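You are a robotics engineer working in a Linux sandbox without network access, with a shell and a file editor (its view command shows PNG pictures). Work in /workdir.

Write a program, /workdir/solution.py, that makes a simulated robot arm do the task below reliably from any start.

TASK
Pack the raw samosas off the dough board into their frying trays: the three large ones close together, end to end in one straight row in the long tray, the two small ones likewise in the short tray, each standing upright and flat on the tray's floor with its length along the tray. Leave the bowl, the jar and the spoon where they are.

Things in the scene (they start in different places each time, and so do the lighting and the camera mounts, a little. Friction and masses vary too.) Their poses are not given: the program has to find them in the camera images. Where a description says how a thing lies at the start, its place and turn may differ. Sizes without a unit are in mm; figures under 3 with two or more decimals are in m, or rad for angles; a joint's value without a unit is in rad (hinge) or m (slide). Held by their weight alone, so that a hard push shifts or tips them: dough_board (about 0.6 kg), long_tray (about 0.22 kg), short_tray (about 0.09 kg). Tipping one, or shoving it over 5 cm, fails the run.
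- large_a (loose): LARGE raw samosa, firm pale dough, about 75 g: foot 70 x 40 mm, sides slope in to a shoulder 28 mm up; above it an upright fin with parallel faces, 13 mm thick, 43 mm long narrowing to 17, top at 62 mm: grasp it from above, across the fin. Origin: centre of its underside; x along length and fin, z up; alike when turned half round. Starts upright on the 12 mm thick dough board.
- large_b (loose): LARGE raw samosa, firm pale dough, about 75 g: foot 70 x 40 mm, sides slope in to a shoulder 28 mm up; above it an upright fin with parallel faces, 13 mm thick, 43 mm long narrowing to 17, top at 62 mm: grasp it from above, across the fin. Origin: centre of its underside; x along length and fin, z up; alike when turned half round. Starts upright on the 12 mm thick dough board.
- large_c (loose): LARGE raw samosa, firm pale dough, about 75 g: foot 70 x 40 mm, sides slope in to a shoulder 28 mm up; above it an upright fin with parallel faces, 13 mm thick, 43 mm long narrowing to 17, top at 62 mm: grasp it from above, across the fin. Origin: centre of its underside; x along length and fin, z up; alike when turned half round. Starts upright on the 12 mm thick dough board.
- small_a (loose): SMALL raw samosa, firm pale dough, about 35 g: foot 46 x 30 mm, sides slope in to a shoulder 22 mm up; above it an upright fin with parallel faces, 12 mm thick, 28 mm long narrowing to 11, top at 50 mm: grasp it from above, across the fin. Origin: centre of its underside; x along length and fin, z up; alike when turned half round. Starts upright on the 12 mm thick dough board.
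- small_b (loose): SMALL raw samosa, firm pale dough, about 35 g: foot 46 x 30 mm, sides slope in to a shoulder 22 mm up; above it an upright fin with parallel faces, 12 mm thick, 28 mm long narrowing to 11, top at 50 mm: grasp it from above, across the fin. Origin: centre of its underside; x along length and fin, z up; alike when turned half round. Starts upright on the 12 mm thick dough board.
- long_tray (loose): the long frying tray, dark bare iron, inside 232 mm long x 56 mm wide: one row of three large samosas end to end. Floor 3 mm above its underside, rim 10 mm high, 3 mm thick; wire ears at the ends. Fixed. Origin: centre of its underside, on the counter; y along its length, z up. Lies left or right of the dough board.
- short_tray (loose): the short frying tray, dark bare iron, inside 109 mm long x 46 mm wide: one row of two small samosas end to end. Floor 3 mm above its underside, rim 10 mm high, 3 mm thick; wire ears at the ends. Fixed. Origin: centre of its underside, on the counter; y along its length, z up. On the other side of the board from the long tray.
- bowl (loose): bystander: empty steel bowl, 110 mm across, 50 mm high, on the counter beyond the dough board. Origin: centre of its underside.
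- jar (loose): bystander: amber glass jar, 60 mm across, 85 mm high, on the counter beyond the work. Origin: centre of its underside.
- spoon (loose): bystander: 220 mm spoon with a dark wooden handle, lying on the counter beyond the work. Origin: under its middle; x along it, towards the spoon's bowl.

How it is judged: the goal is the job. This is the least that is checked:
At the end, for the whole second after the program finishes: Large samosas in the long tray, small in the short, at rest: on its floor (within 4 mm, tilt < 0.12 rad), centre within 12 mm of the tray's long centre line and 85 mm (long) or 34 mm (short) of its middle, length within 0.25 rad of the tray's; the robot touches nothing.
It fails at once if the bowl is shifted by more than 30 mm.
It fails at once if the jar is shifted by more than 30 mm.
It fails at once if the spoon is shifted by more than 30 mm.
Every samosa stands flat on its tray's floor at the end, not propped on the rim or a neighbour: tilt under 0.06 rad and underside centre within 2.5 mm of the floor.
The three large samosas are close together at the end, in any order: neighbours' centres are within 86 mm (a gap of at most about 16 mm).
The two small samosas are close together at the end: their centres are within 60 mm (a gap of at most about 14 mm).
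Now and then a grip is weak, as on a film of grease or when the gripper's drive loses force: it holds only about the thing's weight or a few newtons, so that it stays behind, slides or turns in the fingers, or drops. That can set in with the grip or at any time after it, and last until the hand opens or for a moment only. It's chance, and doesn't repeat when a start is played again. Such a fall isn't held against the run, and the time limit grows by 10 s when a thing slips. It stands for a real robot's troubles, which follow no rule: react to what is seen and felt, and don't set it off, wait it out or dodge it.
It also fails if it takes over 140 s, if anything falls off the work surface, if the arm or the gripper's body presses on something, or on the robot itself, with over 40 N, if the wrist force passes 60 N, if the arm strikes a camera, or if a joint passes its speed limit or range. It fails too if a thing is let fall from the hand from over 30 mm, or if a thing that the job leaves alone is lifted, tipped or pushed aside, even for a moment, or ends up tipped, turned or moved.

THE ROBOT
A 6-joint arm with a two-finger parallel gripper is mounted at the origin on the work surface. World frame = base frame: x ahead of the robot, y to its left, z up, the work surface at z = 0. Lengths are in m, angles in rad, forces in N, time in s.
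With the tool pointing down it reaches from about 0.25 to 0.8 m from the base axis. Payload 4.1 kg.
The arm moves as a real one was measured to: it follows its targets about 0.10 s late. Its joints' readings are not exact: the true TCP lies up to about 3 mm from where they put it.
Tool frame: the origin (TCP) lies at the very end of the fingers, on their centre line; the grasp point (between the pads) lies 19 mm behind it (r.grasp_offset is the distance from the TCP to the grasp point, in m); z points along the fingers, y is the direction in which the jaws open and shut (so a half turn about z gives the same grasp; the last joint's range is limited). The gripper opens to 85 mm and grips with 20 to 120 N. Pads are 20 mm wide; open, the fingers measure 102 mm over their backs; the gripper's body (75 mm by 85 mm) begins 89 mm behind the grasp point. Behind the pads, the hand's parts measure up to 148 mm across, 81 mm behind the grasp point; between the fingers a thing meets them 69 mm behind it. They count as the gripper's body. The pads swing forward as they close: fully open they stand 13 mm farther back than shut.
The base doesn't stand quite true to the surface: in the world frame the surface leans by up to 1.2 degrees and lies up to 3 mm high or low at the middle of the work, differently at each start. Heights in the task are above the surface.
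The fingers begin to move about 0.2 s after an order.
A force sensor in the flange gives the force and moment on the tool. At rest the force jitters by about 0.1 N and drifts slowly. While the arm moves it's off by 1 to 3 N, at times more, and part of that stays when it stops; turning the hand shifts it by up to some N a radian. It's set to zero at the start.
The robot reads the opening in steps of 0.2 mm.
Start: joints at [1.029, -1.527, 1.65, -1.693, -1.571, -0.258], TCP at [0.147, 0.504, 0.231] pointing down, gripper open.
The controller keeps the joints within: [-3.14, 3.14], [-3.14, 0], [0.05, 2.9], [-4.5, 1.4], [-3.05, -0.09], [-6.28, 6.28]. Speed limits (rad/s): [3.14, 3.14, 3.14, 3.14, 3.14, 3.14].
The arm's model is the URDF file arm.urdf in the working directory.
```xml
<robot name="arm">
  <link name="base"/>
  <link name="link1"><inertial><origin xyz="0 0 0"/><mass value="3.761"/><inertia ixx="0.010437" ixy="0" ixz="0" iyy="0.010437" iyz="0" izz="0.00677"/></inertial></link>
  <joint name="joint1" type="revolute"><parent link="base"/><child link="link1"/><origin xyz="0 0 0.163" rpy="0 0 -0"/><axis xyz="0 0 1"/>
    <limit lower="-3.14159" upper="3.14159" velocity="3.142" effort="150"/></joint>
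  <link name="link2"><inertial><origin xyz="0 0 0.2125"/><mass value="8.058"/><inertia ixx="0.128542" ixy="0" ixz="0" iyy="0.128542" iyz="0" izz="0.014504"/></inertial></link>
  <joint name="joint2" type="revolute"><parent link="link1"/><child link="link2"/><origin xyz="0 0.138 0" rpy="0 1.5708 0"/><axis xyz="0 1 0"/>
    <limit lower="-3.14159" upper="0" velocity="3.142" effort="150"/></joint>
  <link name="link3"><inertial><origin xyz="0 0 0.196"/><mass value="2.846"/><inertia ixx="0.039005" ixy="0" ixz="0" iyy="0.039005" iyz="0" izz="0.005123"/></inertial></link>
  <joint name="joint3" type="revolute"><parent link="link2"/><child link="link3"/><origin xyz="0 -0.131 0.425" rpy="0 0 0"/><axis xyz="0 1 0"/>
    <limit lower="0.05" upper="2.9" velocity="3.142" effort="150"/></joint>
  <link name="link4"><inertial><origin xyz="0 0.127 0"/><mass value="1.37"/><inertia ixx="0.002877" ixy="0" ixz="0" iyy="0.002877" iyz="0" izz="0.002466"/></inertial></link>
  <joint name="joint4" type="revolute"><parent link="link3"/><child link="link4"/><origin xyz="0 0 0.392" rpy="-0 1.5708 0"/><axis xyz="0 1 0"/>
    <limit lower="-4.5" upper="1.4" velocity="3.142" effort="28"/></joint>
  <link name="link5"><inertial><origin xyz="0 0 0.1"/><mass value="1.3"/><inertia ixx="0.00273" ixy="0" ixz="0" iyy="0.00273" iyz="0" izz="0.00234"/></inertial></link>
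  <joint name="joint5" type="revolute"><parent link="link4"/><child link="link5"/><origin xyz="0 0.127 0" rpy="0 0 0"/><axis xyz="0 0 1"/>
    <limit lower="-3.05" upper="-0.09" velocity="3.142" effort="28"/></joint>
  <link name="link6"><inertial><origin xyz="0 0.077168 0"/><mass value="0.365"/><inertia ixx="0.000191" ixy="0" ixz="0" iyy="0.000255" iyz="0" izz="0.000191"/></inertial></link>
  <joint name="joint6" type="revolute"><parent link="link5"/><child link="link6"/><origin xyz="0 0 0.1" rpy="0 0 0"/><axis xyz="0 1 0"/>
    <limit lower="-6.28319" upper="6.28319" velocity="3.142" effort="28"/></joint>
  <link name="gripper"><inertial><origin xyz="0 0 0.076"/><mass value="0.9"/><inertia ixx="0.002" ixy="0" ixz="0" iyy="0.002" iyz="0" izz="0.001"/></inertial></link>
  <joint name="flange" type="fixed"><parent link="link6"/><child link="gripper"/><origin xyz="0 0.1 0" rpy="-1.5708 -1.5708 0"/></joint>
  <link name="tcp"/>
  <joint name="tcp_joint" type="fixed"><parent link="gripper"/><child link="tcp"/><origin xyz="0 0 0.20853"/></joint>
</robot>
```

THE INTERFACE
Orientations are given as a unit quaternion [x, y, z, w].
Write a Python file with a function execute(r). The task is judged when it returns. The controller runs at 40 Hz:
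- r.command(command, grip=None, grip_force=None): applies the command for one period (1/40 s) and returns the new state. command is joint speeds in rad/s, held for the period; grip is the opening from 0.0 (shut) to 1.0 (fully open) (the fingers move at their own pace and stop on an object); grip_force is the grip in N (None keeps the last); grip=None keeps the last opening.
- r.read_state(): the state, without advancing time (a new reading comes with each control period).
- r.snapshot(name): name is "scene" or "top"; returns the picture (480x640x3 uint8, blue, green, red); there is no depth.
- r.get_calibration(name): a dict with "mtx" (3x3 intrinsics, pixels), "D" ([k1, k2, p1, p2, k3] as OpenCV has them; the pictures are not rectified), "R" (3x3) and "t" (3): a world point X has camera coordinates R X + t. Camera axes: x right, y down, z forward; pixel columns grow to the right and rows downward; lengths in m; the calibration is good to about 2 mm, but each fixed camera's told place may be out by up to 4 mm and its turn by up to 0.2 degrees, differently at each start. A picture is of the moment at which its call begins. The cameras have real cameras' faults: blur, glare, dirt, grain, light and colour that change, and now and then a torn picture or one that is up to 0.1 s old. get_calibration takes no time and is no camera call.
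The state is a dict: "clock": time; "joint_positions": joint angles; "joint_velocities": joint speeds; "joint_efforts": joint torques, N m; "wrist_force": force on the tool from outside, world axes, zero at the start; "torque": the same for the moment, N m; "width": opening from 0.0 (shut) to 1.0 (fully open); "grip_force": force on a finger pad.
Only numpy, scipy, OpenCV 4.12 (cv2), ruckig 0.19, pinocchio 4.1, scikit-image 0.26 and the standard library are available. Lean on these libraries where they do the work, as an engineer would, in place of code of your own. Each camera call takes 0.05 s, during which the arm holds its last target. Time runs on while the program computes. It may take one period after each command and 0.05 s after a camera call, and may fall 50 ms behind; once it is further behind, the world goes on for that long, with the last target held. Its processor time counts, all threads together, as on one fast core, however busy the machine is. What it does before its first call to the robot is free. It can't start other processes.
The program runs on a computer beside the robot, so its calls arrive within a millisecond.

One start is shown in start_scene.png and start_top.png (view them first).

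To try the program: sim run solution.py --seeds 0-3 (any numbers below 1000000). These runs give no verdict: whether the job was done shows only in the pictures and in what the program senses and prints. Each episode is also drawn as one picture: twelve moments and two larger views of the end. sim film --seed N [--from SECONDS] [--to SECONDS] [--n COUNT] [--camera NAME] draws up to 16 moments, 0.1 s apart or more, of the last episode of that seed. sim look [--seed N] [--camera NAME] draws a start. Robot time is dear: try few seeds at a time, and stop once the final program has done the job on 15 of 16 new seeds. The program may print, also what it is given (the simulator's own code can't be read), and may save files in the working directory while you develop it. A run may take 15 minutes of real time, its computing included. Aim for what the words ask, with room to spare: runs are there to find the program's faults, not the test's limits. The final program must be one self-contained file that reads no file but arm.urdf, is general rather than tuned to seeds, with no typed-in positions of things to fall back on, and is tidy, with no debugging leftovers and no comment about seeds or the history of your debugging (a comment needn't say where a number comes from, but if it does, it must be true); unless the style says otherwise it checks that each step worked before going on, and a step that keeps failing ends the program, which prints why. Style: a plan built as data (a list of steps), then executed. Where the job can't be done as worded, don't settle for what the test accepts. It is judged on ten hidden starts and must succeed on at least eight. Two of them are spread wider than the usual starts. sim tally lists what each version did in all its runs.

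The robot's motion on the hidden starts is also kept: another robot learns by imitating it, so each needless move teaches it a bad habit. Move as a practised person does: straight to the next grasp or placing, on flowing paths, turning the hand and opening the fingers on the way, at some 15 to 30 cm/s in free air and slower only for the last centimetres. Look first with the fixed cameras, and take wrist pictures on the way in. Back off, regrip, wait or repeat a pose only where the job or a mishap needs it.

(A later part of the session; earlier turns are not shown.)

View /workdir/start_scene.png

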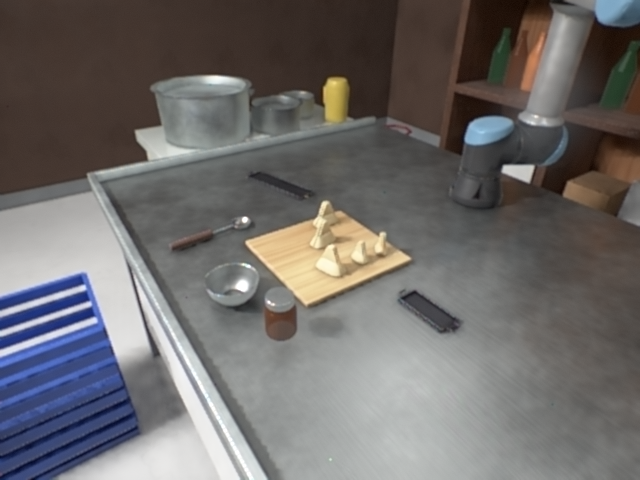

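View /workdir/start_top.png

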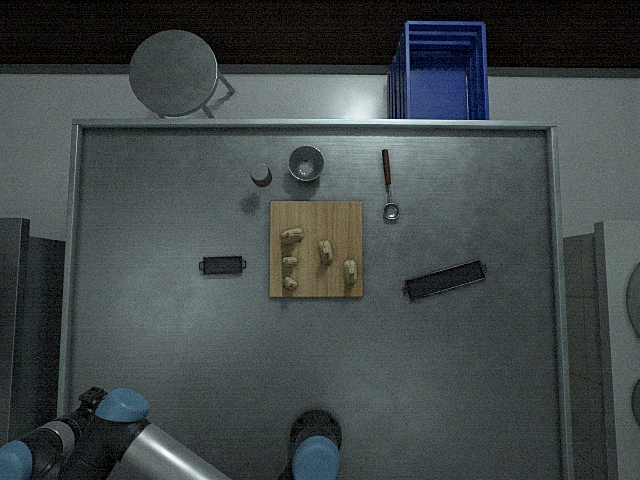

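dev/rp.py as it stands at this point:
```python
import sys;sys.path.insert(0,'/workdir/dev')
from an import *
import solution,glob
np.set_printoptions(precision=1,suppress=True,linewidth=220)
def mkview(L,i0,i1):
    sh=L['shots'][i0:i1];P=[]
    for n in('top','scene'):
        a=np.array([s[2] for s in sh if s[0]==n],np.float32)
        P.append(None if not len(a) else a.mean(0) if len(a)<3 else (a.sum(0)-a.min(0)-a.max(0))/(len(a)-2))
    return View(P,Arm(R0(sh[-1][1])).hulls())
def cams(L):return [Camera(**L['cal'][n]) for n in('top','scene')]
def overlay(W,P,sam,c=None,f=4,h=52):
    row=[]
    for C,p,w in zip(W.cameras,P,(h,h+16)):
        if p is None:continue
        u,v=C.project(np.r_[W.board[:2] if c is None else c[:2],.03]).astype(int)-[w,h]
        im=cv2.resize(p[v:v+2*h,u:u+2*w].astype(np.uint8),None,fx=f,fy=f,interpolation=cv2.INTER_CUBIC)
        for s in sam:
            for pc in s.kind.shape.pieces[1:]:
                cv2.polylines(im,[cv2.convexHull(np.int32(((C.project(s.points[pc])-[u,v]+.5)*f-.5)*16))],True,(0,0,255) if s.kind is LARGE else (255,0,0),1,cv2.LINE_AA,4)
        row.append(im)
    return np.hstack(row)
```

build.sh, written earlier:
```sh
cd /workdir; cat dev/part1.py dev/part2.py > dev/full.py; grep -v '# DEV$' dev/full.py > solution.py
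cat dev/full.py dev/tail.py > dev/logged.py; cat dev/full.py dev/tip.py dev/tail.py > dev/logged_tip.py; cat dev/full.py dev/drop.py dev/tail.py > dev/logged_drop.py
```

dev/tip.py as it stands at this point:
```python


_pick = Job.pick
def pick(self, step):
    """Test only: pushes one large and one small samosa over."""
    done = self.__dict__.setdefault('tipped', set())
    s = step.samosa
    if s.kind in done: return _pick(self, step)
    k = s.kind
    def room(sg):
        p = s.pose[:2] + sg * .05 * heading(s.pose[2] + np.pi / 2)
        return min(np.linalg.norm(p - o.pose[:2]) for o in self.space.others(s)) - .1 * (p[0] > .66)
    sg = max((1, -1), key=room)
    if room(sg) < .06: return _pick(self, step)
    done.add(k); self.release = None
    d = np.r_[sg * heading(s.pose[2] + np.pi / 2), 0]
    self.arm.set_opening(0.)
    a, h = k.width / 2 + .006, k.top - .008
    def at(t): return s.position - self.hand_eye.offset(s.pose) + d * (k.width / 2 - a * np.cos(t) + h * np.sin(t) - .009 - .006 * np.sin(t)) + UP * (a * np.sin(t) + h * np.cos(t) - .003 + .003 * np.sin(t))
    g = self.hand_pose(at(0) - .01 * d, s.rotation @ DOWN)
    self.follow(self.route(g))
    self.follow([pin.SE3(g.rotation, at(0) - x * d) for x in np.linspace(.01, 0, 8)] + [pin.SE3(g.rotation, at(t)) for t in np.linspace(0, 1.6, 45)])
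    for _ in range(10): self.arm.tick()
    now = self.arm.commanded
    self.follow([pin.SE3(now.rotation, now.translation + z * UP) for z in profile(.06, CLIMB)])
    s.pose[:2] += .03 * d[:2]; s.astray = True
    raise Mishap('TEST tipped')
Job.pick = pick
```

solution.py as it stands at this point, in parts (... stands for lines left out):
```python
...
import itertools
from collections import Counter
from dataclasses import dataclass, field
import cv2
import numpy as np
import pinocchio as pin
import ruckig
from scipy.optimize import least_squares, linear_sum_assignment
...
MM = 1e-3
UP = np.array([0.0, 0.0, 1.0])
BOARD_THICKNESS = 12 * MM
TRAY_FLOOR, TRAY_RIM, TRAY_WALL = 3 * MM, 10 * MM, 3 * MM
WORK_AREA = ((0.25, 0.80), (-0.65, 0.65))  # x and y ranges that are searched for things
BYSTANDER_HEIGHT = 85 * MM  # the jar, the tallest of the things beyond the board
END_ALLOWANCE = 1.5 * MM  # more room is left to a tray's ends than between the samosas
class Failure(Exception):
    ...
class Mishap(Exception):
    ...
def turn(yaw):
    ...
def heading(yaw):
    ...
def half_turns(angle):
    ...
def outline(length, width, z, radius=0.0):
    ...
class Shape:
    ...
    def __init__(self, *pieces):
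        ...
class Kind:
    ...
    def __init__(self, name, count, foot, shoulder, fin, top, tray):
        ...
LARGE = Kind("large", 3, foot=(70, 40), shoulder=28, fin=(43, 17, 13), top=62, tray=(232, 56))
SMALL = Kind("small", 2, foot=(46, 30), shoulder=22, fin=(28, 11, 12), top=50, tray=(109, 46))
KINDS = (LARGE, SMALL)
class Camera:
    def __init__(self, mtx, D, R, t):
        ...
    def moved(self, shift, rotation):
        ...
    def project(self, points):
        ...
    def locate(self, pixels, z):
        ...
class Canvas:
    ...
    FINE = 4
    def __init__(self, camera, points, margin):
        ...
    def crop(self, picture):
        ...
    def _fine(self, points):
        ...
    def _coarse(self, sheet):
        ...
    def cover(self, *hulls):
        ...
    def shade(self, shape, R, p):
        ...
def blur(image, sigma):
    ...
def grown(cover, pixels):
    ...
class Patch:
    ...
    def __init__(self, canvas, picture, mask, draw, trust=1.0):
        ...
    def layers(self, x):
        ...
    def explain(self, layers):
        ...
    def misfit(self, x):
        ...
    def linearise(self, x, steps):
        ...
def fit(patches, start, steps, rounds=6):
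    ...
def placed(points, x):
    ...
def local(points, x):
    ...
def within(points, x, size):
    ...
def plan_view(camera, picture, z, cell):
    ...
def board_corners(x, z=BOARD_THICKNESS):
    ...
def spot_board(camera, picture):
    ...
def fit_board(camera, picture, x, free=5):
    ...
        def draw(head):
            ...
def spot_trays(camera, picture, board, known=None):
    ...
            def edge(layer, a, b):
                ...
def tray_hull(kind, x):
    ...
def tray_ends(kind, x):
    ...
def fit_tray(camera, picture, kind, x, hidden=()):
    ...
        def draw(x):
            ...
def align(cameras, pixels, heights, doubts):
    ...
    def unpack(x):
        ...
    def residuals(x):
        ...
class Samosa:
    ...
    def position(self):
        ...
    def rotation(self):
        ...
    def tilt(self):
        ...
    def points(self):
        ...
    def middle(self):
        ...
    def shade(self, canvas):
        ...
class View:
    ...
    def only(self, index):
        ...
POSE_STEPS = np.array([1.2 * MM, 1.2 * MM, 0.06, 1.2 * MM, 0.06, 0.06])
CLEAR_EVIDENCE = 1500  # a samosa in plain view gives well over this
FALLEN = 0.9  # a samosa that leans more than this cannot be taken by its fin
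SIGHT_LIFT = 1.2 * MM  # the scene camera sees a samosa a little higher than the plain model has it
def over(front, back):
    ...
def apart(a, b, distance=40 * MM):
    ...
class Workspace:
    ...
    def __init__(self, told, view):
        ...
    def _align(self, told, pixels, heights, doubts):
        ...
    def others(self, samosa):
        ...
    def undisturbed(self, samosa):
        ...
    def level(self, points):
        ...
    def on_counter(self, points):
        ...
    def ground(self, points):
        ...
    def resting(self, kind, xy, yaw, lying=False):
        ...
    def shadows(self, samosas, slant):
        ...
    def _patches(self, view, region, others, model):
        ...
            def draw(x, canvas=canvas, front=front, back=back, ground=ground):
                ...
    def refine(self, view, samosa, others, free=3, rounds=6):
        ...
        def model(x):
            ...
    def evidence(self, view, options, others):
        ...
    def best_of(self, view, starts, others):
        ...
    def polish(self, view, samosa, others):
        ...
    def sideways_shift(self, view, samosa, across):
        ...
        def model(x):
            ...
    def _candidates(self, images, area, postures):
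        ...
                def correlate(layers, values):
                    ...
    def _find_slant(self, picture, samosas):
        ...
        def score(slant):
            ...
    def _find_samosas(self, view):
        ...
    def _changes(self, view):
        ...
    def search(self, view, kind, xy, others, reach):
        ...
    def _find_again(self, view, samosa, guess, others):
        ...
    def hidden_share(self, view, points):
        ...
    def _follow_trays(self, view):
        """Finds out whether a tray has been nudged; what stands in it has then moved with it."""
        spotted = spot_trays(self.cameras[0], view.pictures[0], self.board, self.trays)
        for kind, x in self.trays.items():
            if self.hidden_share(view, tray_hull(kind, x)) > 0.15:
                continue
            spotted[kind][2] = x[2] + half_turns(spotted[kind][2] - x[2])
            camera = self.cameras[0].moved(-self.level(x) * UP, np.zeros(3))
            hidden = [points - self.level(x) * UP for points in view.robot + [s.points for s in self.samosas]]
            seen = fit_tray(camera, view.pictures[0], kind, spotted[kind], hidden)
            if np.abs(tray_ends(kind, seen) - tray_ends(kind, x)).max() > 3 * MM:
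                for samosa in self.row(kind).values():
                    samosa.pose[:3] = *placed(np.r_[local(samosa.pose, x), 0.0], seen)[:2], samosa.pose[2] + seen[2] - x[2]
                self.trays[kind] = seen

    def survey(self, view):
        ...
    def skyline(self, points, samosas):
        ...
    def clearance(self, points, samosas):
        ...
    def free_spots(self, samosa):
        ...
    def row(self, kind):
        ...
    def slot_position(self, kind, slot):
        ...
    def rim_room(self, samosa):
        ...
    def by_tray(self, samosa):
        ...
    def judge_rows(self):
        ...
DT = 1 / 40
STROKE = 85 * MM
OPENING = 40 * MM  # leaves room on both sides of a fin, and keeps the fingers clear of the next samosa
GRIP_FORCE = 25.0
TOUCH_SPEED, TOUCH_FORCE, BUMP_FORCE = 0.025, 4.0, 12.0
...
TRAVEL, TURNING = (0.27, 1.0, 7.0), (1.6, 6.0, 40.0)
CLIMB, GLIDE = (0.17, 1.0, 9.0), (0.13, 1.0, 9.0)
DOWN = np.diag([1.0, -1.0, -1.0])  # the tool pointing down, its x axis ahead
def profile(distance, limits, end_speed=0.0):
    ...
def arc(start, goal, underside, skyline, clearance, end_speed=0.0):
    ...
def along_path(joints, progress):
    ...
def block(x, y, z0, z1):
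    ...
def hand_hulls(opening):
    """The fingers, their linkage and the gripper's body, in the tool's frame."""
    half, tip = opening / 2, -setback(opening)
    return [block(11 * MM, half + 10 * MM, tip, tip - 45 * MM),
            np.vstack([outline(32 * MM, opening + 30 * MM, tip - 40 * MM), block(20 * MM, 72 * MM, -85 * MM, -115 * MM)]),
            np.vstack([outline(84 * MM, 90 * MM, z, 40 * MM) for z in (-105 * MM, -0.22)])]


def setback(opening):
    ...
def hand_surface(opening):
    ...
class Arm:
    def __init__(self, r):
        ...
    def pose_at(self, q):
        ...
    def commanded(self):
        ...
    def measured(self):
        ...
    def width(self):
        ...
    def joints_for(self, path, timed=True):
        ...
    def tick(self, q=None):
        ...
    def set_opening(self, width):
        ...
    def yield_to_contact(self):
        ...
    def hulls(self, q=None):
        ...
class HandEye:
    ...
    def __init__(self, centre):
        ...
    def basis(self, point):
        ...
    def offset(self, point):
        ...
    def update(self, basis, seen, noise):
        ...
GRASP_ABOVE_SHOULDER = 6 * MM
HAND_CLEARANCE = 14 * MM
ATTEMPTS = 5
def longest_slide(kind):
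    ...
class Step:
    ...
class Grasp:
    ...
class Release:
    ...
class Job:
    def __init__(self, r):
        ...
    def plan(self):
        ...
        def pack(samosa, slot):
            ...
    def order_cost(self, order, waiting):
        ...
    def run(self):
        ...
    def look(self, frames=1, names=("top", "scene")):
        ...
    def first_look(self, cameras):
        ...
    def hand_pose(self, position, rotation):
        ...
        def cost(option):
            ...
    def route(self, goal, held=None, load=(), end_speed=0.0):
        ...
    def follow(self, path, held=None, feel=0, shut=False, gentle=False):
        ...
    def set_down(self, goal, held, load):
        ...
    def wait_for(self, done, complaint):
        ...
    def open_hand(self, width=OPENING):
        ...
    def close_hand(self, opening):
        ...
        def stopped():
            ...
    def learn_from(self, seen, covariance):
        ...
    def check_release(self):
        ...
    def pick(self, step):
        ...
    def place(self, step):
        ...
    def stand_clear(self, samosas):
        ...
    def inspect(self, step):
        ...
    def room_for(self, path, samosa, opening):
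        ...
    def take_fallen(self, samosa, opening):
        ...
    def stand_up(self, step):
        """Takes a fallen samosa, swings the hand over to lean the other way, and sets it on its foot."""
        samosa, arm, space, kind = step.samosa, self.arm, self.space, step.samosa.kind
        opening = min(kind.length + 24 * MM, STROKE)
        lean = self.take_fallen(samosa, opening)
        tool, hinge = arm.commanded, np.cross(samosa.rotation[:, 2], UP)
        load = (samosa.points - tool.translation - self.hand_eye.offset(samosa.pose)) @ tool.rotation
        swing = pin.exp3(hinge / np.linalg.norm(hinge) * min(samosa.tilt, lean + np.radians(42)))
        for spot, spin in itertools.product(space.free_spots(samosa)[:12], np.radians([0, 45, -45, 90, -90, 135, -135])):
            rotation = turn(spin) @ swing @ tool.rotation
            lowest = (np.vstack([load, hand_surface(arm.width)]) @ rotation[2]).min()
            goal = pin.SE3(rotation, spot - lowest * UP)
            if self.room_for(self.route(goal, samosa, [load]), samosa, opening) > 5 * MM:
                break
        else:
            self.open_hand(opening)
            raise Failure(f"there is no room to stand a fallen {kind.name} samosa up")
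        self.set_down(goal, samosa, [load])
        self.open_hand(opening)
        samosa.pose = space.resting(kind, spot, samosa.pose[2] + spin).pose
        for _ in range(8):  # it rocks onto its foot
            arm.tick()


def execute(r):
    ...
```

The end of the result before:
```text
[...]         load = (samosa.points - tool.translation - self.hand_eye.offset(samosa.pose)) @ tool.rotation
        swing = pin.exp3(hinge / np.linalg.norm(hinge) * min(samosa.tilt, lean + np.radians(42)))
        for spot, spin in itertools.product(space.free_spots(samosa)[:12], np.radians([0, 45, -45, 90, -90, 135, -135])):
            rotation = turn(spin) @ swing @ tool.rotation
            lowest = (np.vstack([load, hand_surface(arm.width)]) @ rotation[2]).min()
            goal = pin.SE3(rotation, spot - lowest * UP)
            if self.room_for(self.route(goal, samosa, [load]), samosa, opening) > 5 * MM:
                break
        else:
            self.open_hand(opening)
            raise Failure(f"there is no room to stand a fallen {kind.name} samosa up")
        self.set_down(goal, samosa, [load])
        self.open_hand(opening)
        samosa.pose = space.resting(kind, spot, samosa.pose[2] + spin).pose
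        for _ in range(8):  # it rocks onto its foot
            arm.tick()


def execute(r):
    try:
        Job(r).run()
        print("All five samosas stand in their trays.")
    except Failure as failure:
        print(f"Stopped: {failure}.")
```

```bash
cd /workdir; python - <<'E'
s=open('dev/part1.py').read()
s=s.replace('''                    samosa.pose[:3] = *placed(np.r_[local(samosa.pose, x), 0.0], seen)[:2], samosa.pose[2] + seen[2] - x[2]
''','''                    samosa.pose[:2] = placed(np.r_[local(samosa.pose, x), 0.0], seen)[:2]
                    samosa.pose[2] += seen[2] - x[2]
''')
open('dev/part1.py','w').write(s)
s=open('dev/part2.py').read()
s=s.replace('''            np.vstack([outline(32 * MM, opening + 30 * MM, tip - 40 * MM), block(20 * MM, 72 * MM, -85 * MM, -115 * MM)]),''','''            np.vstack([outline(32 * MM, opening + 30 * MM, tip - 40 * MM),
                       block(20 * MM, 72 * MM, -85 * MM, -115 * MM)]),''')
s=s.replace('''        for spot, spin in itertools.product(space.free_spots(samosa)[:12], np.radians([0, 45, -45, 90, -90, 135, -135])):''','''        spins = np.radians([0, 45, -45, 90, -90, 135, -135])
        for spot, spin in itertools.product(space.free_spots(samosa)[:12], spins):''')
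open('dev/part2.py','w').write(s)
E
sed -i 's/if s.kind in done: return/if s.kind in done or s.kind is SMALL: return/' dev/tip.py; sh dev/build.sh; wc -l solution.py; grep -n "^def \|^class \|    def " solution.py | awk '{print $2,$3}' | sed 's/(.*//' | sort | uniq -d; sim run dev/logged_tip.py --seeds 20-21 | grep -v "None False\|tray [ls]"; sim run dev/logged.py --seeds 3,22,23,24 | grep -v "None False\|tray [ls]"
```

```text
1469 solution.py
def __init__
def draw
def model
def shade
seed 20: ran (59.65 s, 6.25 s of it while the program computed)
  peaks (forces smoothed over 0.04 s; joint_speed as a share of its limit): {'wrist_N': 42.62, 'joint_speed': 0.58}
  printed:
    At 7.9 s TEST tipped.
       again [ 0.613 -0.079  5.354  0.034  1.803  0.   ] [ 6.130e-01 -7.800e-02  5.363e+00  3.500e-02  1.784e+00 -3.000e-03] 4020 4147
       seen large None True [-408.2  -10.4] was [-406.7  -13.5] yaw 0.58 [1.8 0. ] -391
      place large t=13.8 pos [-378.3   53.8] e [-4.1 -1.3] floor 9000.0
    At 13.8 s a large samosa slipped out of the fingers.
       again [ 0.543 -0.054  1.821  0.013  0.     0.   ] [ 0.543 -0.055  1.837  0.014 -0.005  0.052] 3625 3872
       seen large None True [-378.9   58. ] was [-378.3   53.8] yaw 0.21 [0. 0.] 3604
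      place large t=21.6 pos [74.9 -0.3] e [-4.1 -1.3] floor 1.3
      place large t=24.9 pos [-254.2   45.2] e [-3.8 -0.4] floor 1.3
    At 24.9 s a large samosa slipped out of the fingers.
       seen large 2 False [72.9 -1.6] was [73.2 -1.8] yaw -0.01 [0. 0.] 8633
       again [0.542 0.066 2.643 0.011 0.    0.   ] [ 0.541  0.065  2.643  0.012  0.018 -0.007] 4540 4669
       seen large None True [-259.5   51.4] was [-254.2   45.2] yaw 1.00 [0. 0.] 4456
      place large t=32.1 pos [-1.1 -0.4] e [-3.8 -0.4] floor 0.8
      place small t=37.6 pos [25.4  0.2] e [-3.  -1.9] floor -0.2
      place small t=43.0 pos [-23.7   0.3] e [-2.2 -2.8] floor -0.9
       seen large 1 False [-2.3 -1. ] was [-2.1 -0.9] yaw 0.02 [0. 0.] 8047
       seen large 2 False [73.  -1.6] was [72.9 -1.6] yaw -0.01 [0. 0.] 8166
       seen small 0 False [-25.1   0.4] was [-23.7   0.3] yaw -0.03 [0. 0.] 1581
       seen small 1 False [28.2  2.5] was [28.1  2.4] yaw 0.02 [0. 0.] 1959
       again [ 0.596 -0.045  6.153  0.013  0.     0.   ] [ 0.595 -0.046  6.174  0.014 -0.039  0.017] 4338 4513
       seen large None True [-373.     4.6] was [-380.1    4.2] yaw 1.39 [0. 0.] 4236
      place large t=56.3 pos [-75.8  -0.5] e [-2.1 -2.7] floor 0.4
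       seen large 0 False [-77.5  -0.2] was [-75.8  -0.5] yaw 0.02 [0. 0.] 6738
       seen large 1 False [-2.4 -1. ] was [-2.3 -1. ] yaw 0.01 [0. 0.] 7586
       seen large 2 False [73.  -1.8] was [73.  -1.6] yaw -0.02 [0. 0.] 7876
       seen small 0 False [-24.8   0.7] was [-25.1   0.4] yaw -0.05 [0. 0.] 2470
       seen small 1 False [28.1  2.5] was [28.2  2.5] yaw 0.01 [0. 0.] 2141
    All five samosas stand in their trays.
    end 58.3 log -0.02547
seed 21: ran (49.62 s, 4.79 s of it while the program computed)
  peaks (forces smoothed over 0.04 s; joint_speed as a share of its limit): {'wrist_N': 42.98, 'joint_speed': 0.7}
  printed:
    At 7.9 s TEST tipped.
       again [ 0.585 -0.065  4.71   0.033  1.803  0.   ] [ 0.586 -0.065  4.727  0.034  1.77   0.091] 4787 4956
       seen large None True [-355.9  -72.8] was [-355.7  -73.7] yaw 0.02 [1.8 0. ] 190
      place large t=16.5 pos [74.9 -0.3] e [1.6 1.9] floor -2.6
      place large t=21.9 pos [-2.1 -0.2] e [0.1 2.8] floor -0.4
      place small t=27.2 pos [25.5  0.2] e [-0.4  2.8] floor 3.2
      place small t=32.8 pos [-24.1   0.3] e [-0.2  2.6] floor 1.8
       seen large 2 False [71.3  0.3] was [71.4  0.3] yaw -0.01 [0. 0.] 7981
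       seen large 1 False [-3.2  0.6] was [-3.1  0.5] yaw -0.01 [0. 0.] 7253
       seen small 1 False [27.5  0.5] was [27.6  0.6] yaw -0.03 [0. 0.] 1730
       again [ 0.573 -0.059  5.65   0.013  0.     0.   ] [ 0.573 -0.056  5.525  0.014 -0.036  0.035] 5292 6233
       seen large None True [-347.5  -61.8] was [-356.3  -52.7] yaw 0.83 [0. 0.] 5104
      place large t=46.3 pos [-76.2  -0.3] e [-0.2  2.6] floor -1.2
       seen large 2 False [71.2  0.3] was [71.3  0.3] yaw -0.01 [0. 0.] 7992
       seen large 1 False [-3.4  0.6] was [-3.2  0.6] yaw -0.01 [0. 0.] 6787
       seen large 0 False [-75.7   0.4] was [-76.2  -0.3] yaw -0.01 [0. 0.] 6736
       seen small 0 False [-22.5   0. ] was [-24.1   0.3] yaw 0.00 [0. 0.] 2620
       seen small 1 False [27.6  0.5] was [27.5  0.5] yaw -0.02 [0. 0.] 2219
    All five samosas stand in their trays.
    end 48.3 log -0.01073
seed 20 drawn, picture: /workdir/pics/film_50_20.png
seed 21 drawn, picture: /workdir/pics/film_50_21.png
2 run
seed 3: ran (36.0 s, 2.4 s of it while the program computed)
  peaks (forces smoothed over 0.04 s; joint_speed as a share of its limit): {'wrist_N': 15.6, 'joint_speed': 0.48}
  printed:
      place large t=9.9 pos [74.9 -0.1] e [ 0.2 -0. ] floor 0.4
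      place large t=15.8 pos [-2.  -0.1] e [0.5 0.3] floor 2.6
      place large t=20.9 pos [-76.6  -0.4] e [0.  0.8] floor 0.1
      place small t=26.8 pos [25.6  0.2] e [0.1 0.4] floor -0.5
      place small t=32.8 pos [-23.5   0.2] e [-0.2  0.1] floor -2.9
       seen large 1 False [-4.   0.9] was [-3.8  0.6] yaw -0.01 [0. 0.] 7401
       seen small 1 False [29.2 -0.8] was [28.5 -1. ] yaw 0.00 [0. 0.] 2020
       seen large 2 False [70.7  1.1] was [71.7  0. ] yaw -0.03 [0. 0.] 7622
       seen large 0 False [-77.6   0.2] was [-77.5   0.1] yaw -0.01 [0. 0.] 7586
       seen small 0 False [-23.9   0. ] was [-23.5   0.2] yaw 0.02 [0. 0.] 2466
    All five samosas stand in their trays.
    end 34.6 log -0.00313
seed 22: ran (37.23 s, 3.23 s of it while the program computed)
  peaks (forces smoothed over 0.04 s; joint_speed as a share of its limit): {'wrist_N': 15.71, 'joint_speed': 0.47}
  printed:
      place large t=10.4 pos [75.1  0.3] e [-2.  -1.2] floor 1.9
      place large t=16.4 pos [0.6 0.4] e [-2.8 -1. ] floor 0.7
      place large t=22.7 pos [-74.6   0.3] e [-3.1 -0.6] floor 1.2
      place small t=28.2 pos [25.4 -0.3] e [-3.7 -0.2] floor -0.9
      place small t=34.1 pos [-25.5  -0.3] e [-3.8 -0.5] floor 0.2
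       seen small 1 False [24.8  0.3] was [24.9 -0. ] yaw 0.00 [0. 0.] 4424
       seen large 2 False [75.6 -2.8] was [75.2 -2.9] yaw -0.02 [0. 0.] 3839
       seen large 0 False [-77.   -0.4] was [-76.7  -0.4] yaw -0.02 [0. 0.] 4029
       seen large 1 False [-0.1 -0.3] was [-0.1 -0.3] yaw -0.03 [0. 0.] 3296
       seen small 0 False [-24.6   0.1] was [-25.5  -0.3] yaw -0.01 [0. 0.] 3858
    All five samosas stand in their trays.
    end 35.9 log 0.00917
seed 23: ran (36.31 s, 2.18 s of it while the program computed)
  peaks (forces smoothed over 0.04 s; joint_speed as a share of its limit): {'wrist_N': 16.76, 'joint_speed': 0.41}
  printed:
      place large t=9.0 pos [74.8  0.1] e [-0.  -0.7] floor 4.0
      place large t=15.6 pos [1.2 0. ] e [-1.8 -1.1] floor 4.2
      place large t=21.9 pos [-73.2   0.2] e [-2.6 -0.9] floor 5.3
      place small t=27.6 pos [25.4 -0.5] e [-2.6 -0.2] floor -6.2
      place small t=33.2 pos [-25.5  -0.5] e [-2.7 -0.2] floor -3.7
       seen small 1 False [24.7 -0.1] was [24.9 -0.3] yaw -0.02 [0. 0.] 3524
       seen large 0 False [-72.7   0.3] was [-72.3   0.6] yaw 0.01 [0. 0.] 3032
       seen small 0 False [-26.   -0.8] was [-25.5  -0.5] yaw 0.01 [0. 0.] 3963
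       seen large 1 False [ 3.  -0.5] was [ 2.9 -0.5] yaw -0.00 [0. 0.] 2912
       seen large 2 False [76.9 -4.3] was [76.4 -4.3] yaw 0.00 [0. 0.] 3482
    All five samosas stand in their trays.
    end 35.0 log -0.02084
seed 24: ran (34.25 s, 2.33 s of it while the program computed)
  peaks (forces smoothed over 0.04 s; joint_speed as a share of its limit): {'wrist_N': 12.91, 'joint_speed': 0.36}
  printed:
      place large t=8.8 pos [75.   0.2] e [-1.4 -0. ] floor 1.3
      place large t=15.4 pos [0.7 0.1] e [-1.3  1.3] floor 0.5
      place large t=20.4 pos [-74.6   0.3] e [-1.4  2.1] floor -0.8
      place small t=25.7 pos [25.4 -0.3] e [-1.9  2.7] floor 2.3
      place small t=31.0 pos [-26.1  -0.2] e [-3.4  4.6] floor 0.9
       seen large 1 False [-0.5 -0.8] was [-0.4 -0.7] yaw -0.00 [0. 0.] 4421
       seen large 2 False [75.7 -1.4] was [75.5 -1.3] yaw -0.00 [0. 0.] 4331
       seen large 0 False [-75.8  -1.3] was [-75.7  -1.2] yaw 0.00 [0. 0.] 5042
       seen small 1 False [23.8  3.7] was [23.5  3.7] yaw 0.02 [0. 0.] 5546
       seen small 0 False [-29.1   0.5] was [-26.1  -0.2] yaw 0.01 [0. 0.] 4357
    All five samosas stand in their trays.
    end 33.0 log 0.00090
seed 3 drawn, picture: /workdir/pics/film_54_3.png
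seed 22 drawn, picture: /workdir/pics/film_54_22.png
seed 23 drawn, picture: /workdir/pics/film_54_23.png
seed 24 drawn, picture: /workdir/pics/film_54_24.png
4 run
```

```bash
cd /workdir; cat > dev/t11.py <<'E'
from rp import *
from multiprocessing import Pool
def one(f):
    L=pickle.load(open(f,'rb'));ev=L['ev']
    if len(ev)<10 or ev[-1][0]!='inspect' or ev[0][4]-ev[0][3]<1:return []
    V0=mkview(L,0,8);W=Workspace(cams(L),V0);T=trace(L);out=[]
    S=[min(W.samosas,key=lambda q:np.linalg.norm(q.pose[:2]-p[:2])) for p,_ in ev[0][6]]
    if len(set(S))<5:return []
    tops=[W.refine(V0.only(0),s,W.others(s))[0].pose for s in S];scs=[W.refine(V0.only(1),s,W.others(s))[0].pose for s in S]
    for i,s in enumerate(S):
        es=[e for e in ev if e[5]==i]
        if len(es)!=2 or es[1][6][i][1] is None or np.linalg.norm(es[0][6][i][0][:2]-s.pose[:2])>.003:continue
        m=(T[:,0]>es[1][1])&(T[:,0]<es[1][2]-.35)
        if T[m,11].min()<15:continue
        st=lambda t:Arm(R0([x[2] for x in L['states'] if x[2]['clock']<=t+1e-6][-1])).measured
        a,b=st(es[0][2]),st(es[1][2]);fin=ev[-1][6][i][0][:2]
        keep=W.samosas;W.samosas=[q for j,q in enumerate(S) if es[0][6][j][1] is None]
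        sl=W.sideways_shift(mkview(L,es[0][4]-1,es[0][4]),s,a.rotation[:2,1]);W.samosas=keep
        out.append(dict(f=f,k=s.kind.name,p=s.pose[:2],top=tops[i][:2],sc=scs[i][:2],a=a.translation[:2].copy(),xa=a.rotation[:2,0].copy(),ya=a.rotation[:2,1].copy(),b=b.translation[:2].copy(),xb=b.rotation[:2,0].copy(),fin=fin,sl=sl,board=W.board[:2]))
    return out
with Pool(4) as p:R=sum(p.map(one,sorted(glob.glob('data/run_*'))),[])
pickle.dump(R,open('data/R.pk','wb'))
E
cat > dev/t12.py <<'E'
import pickle,numpy as np
np.set_printoptions(precision=2,suppress=True,linewidth=200)
R=pickle.load(open('data/R.pk','rb'));F=sorted({r['f'] for r in R});print(len(R),len(F))
print('top-joint',np.mean([r['top']-r['p'] for r in R],0)*1e3,'scene-joint',np.mean([r['sc']-r['p'] for r in R],0)*1e3)
for key in('p','top'):
  A=[];y=[];tag=[];n=len(F)*6+6
  for r in R:
    k=F.index(r['f'])*6
    def B(p):
        M=np.zeros((2,n));M[:,k:k+2]=np.eye(2);M[:,k+2:k+6]=np.kron(p-[.55,0],np.eye(2))*1.6;return M
    Bp=B(r['p']);Bp[:,-6:-4]=np.eye(2);Bt=B(r['b']);Bt[1,-2]=r['b'][1]/.35
    M=Bt-np.outer(r['xb'],r['xa']@Bp);o=(r['fin']-r['b']-r['xb']*(r['xa']@(r[key]-r['a'])))*1e3
    nb=np.array([-r['xb'][1],r['xb'][0]]);A+=[r['xb']@M/1.2,nb@M/.8];y+=[r['xb']@o/1.2,nb@o/.8];tag+=['al'+r['k'],'ac']
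    if r['sl']:
        M=Bp.copy();M[:,-4:-2]=np.eye(2);sd=np.sqrt(r['sl'][1]*1e6+1.7);A.append(r['ya']@M/sd);y.append((r['sl'][0]+r['ya']@(r[key]-r['a']))*1e3/sd);tag.append('sl'+r['k'])
  A=np.array(A);y=np.array(y);tag=np.array(tag);P=np.diag([1/9]*(n-6)+[.01]*6);C=np.linalg.inv(A.T@A+P);x=C@A.T@y;res=y-A@x
  print(key,'start bias',x[-6:-4],'slide bias',x[-4:-2],'scale',x[-2],'sd',np.sqrt(C.diagonal()[-6:]),{str(t):res[tag==t].std().round(2) for t in set(tag)})
  print(x[:-6].reshape(-1,6).mean(0),x[:-6].reshape(-1,6).std(0))
E
OMP_NUM_THREADS=1 python dev/t11.py; python dev/t12.py
```

```text
67 18
top-joint [0.18 0.08] scene-joint [-0.62 -0.87]
p start bias [0.3  0.76] slide bias [0.35 0.51] scale -0.7386702760543042 sd [ 0.3   0.27  0.4   0.61  0.42 10.  ] {'allarge': np.float64(0.59), 'ac': np.float64(0.3), 'sllarge': np.float64(0.64), 'slsmall': np.float64(0.71), 'alsmall': np.float64(0.64)}
[-1.49  0.11 -0.23 -0.49  0.33 -0.57] [1.64 1.37 0.82 1.28 1.31 1.82]
top start bias [0.54 0.93] slide bias [0.25 0.18] scale -0.659945361686488 sd [ 0.3   0.27  0.4   0.61  0.42 10.  ] {'allarge': np.float64(0.53), 'ac': np.float64(0.31), 'sllarge': np.float64(0.62), 'slsmall': np.float64(0.75), 'alsmall': np.float64(0.66)}
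[-1.51  0.36 -0.2  -0.59  0.34 -0.72] [1.62 1.32 0.78 1.07 1.33 1.71]
```

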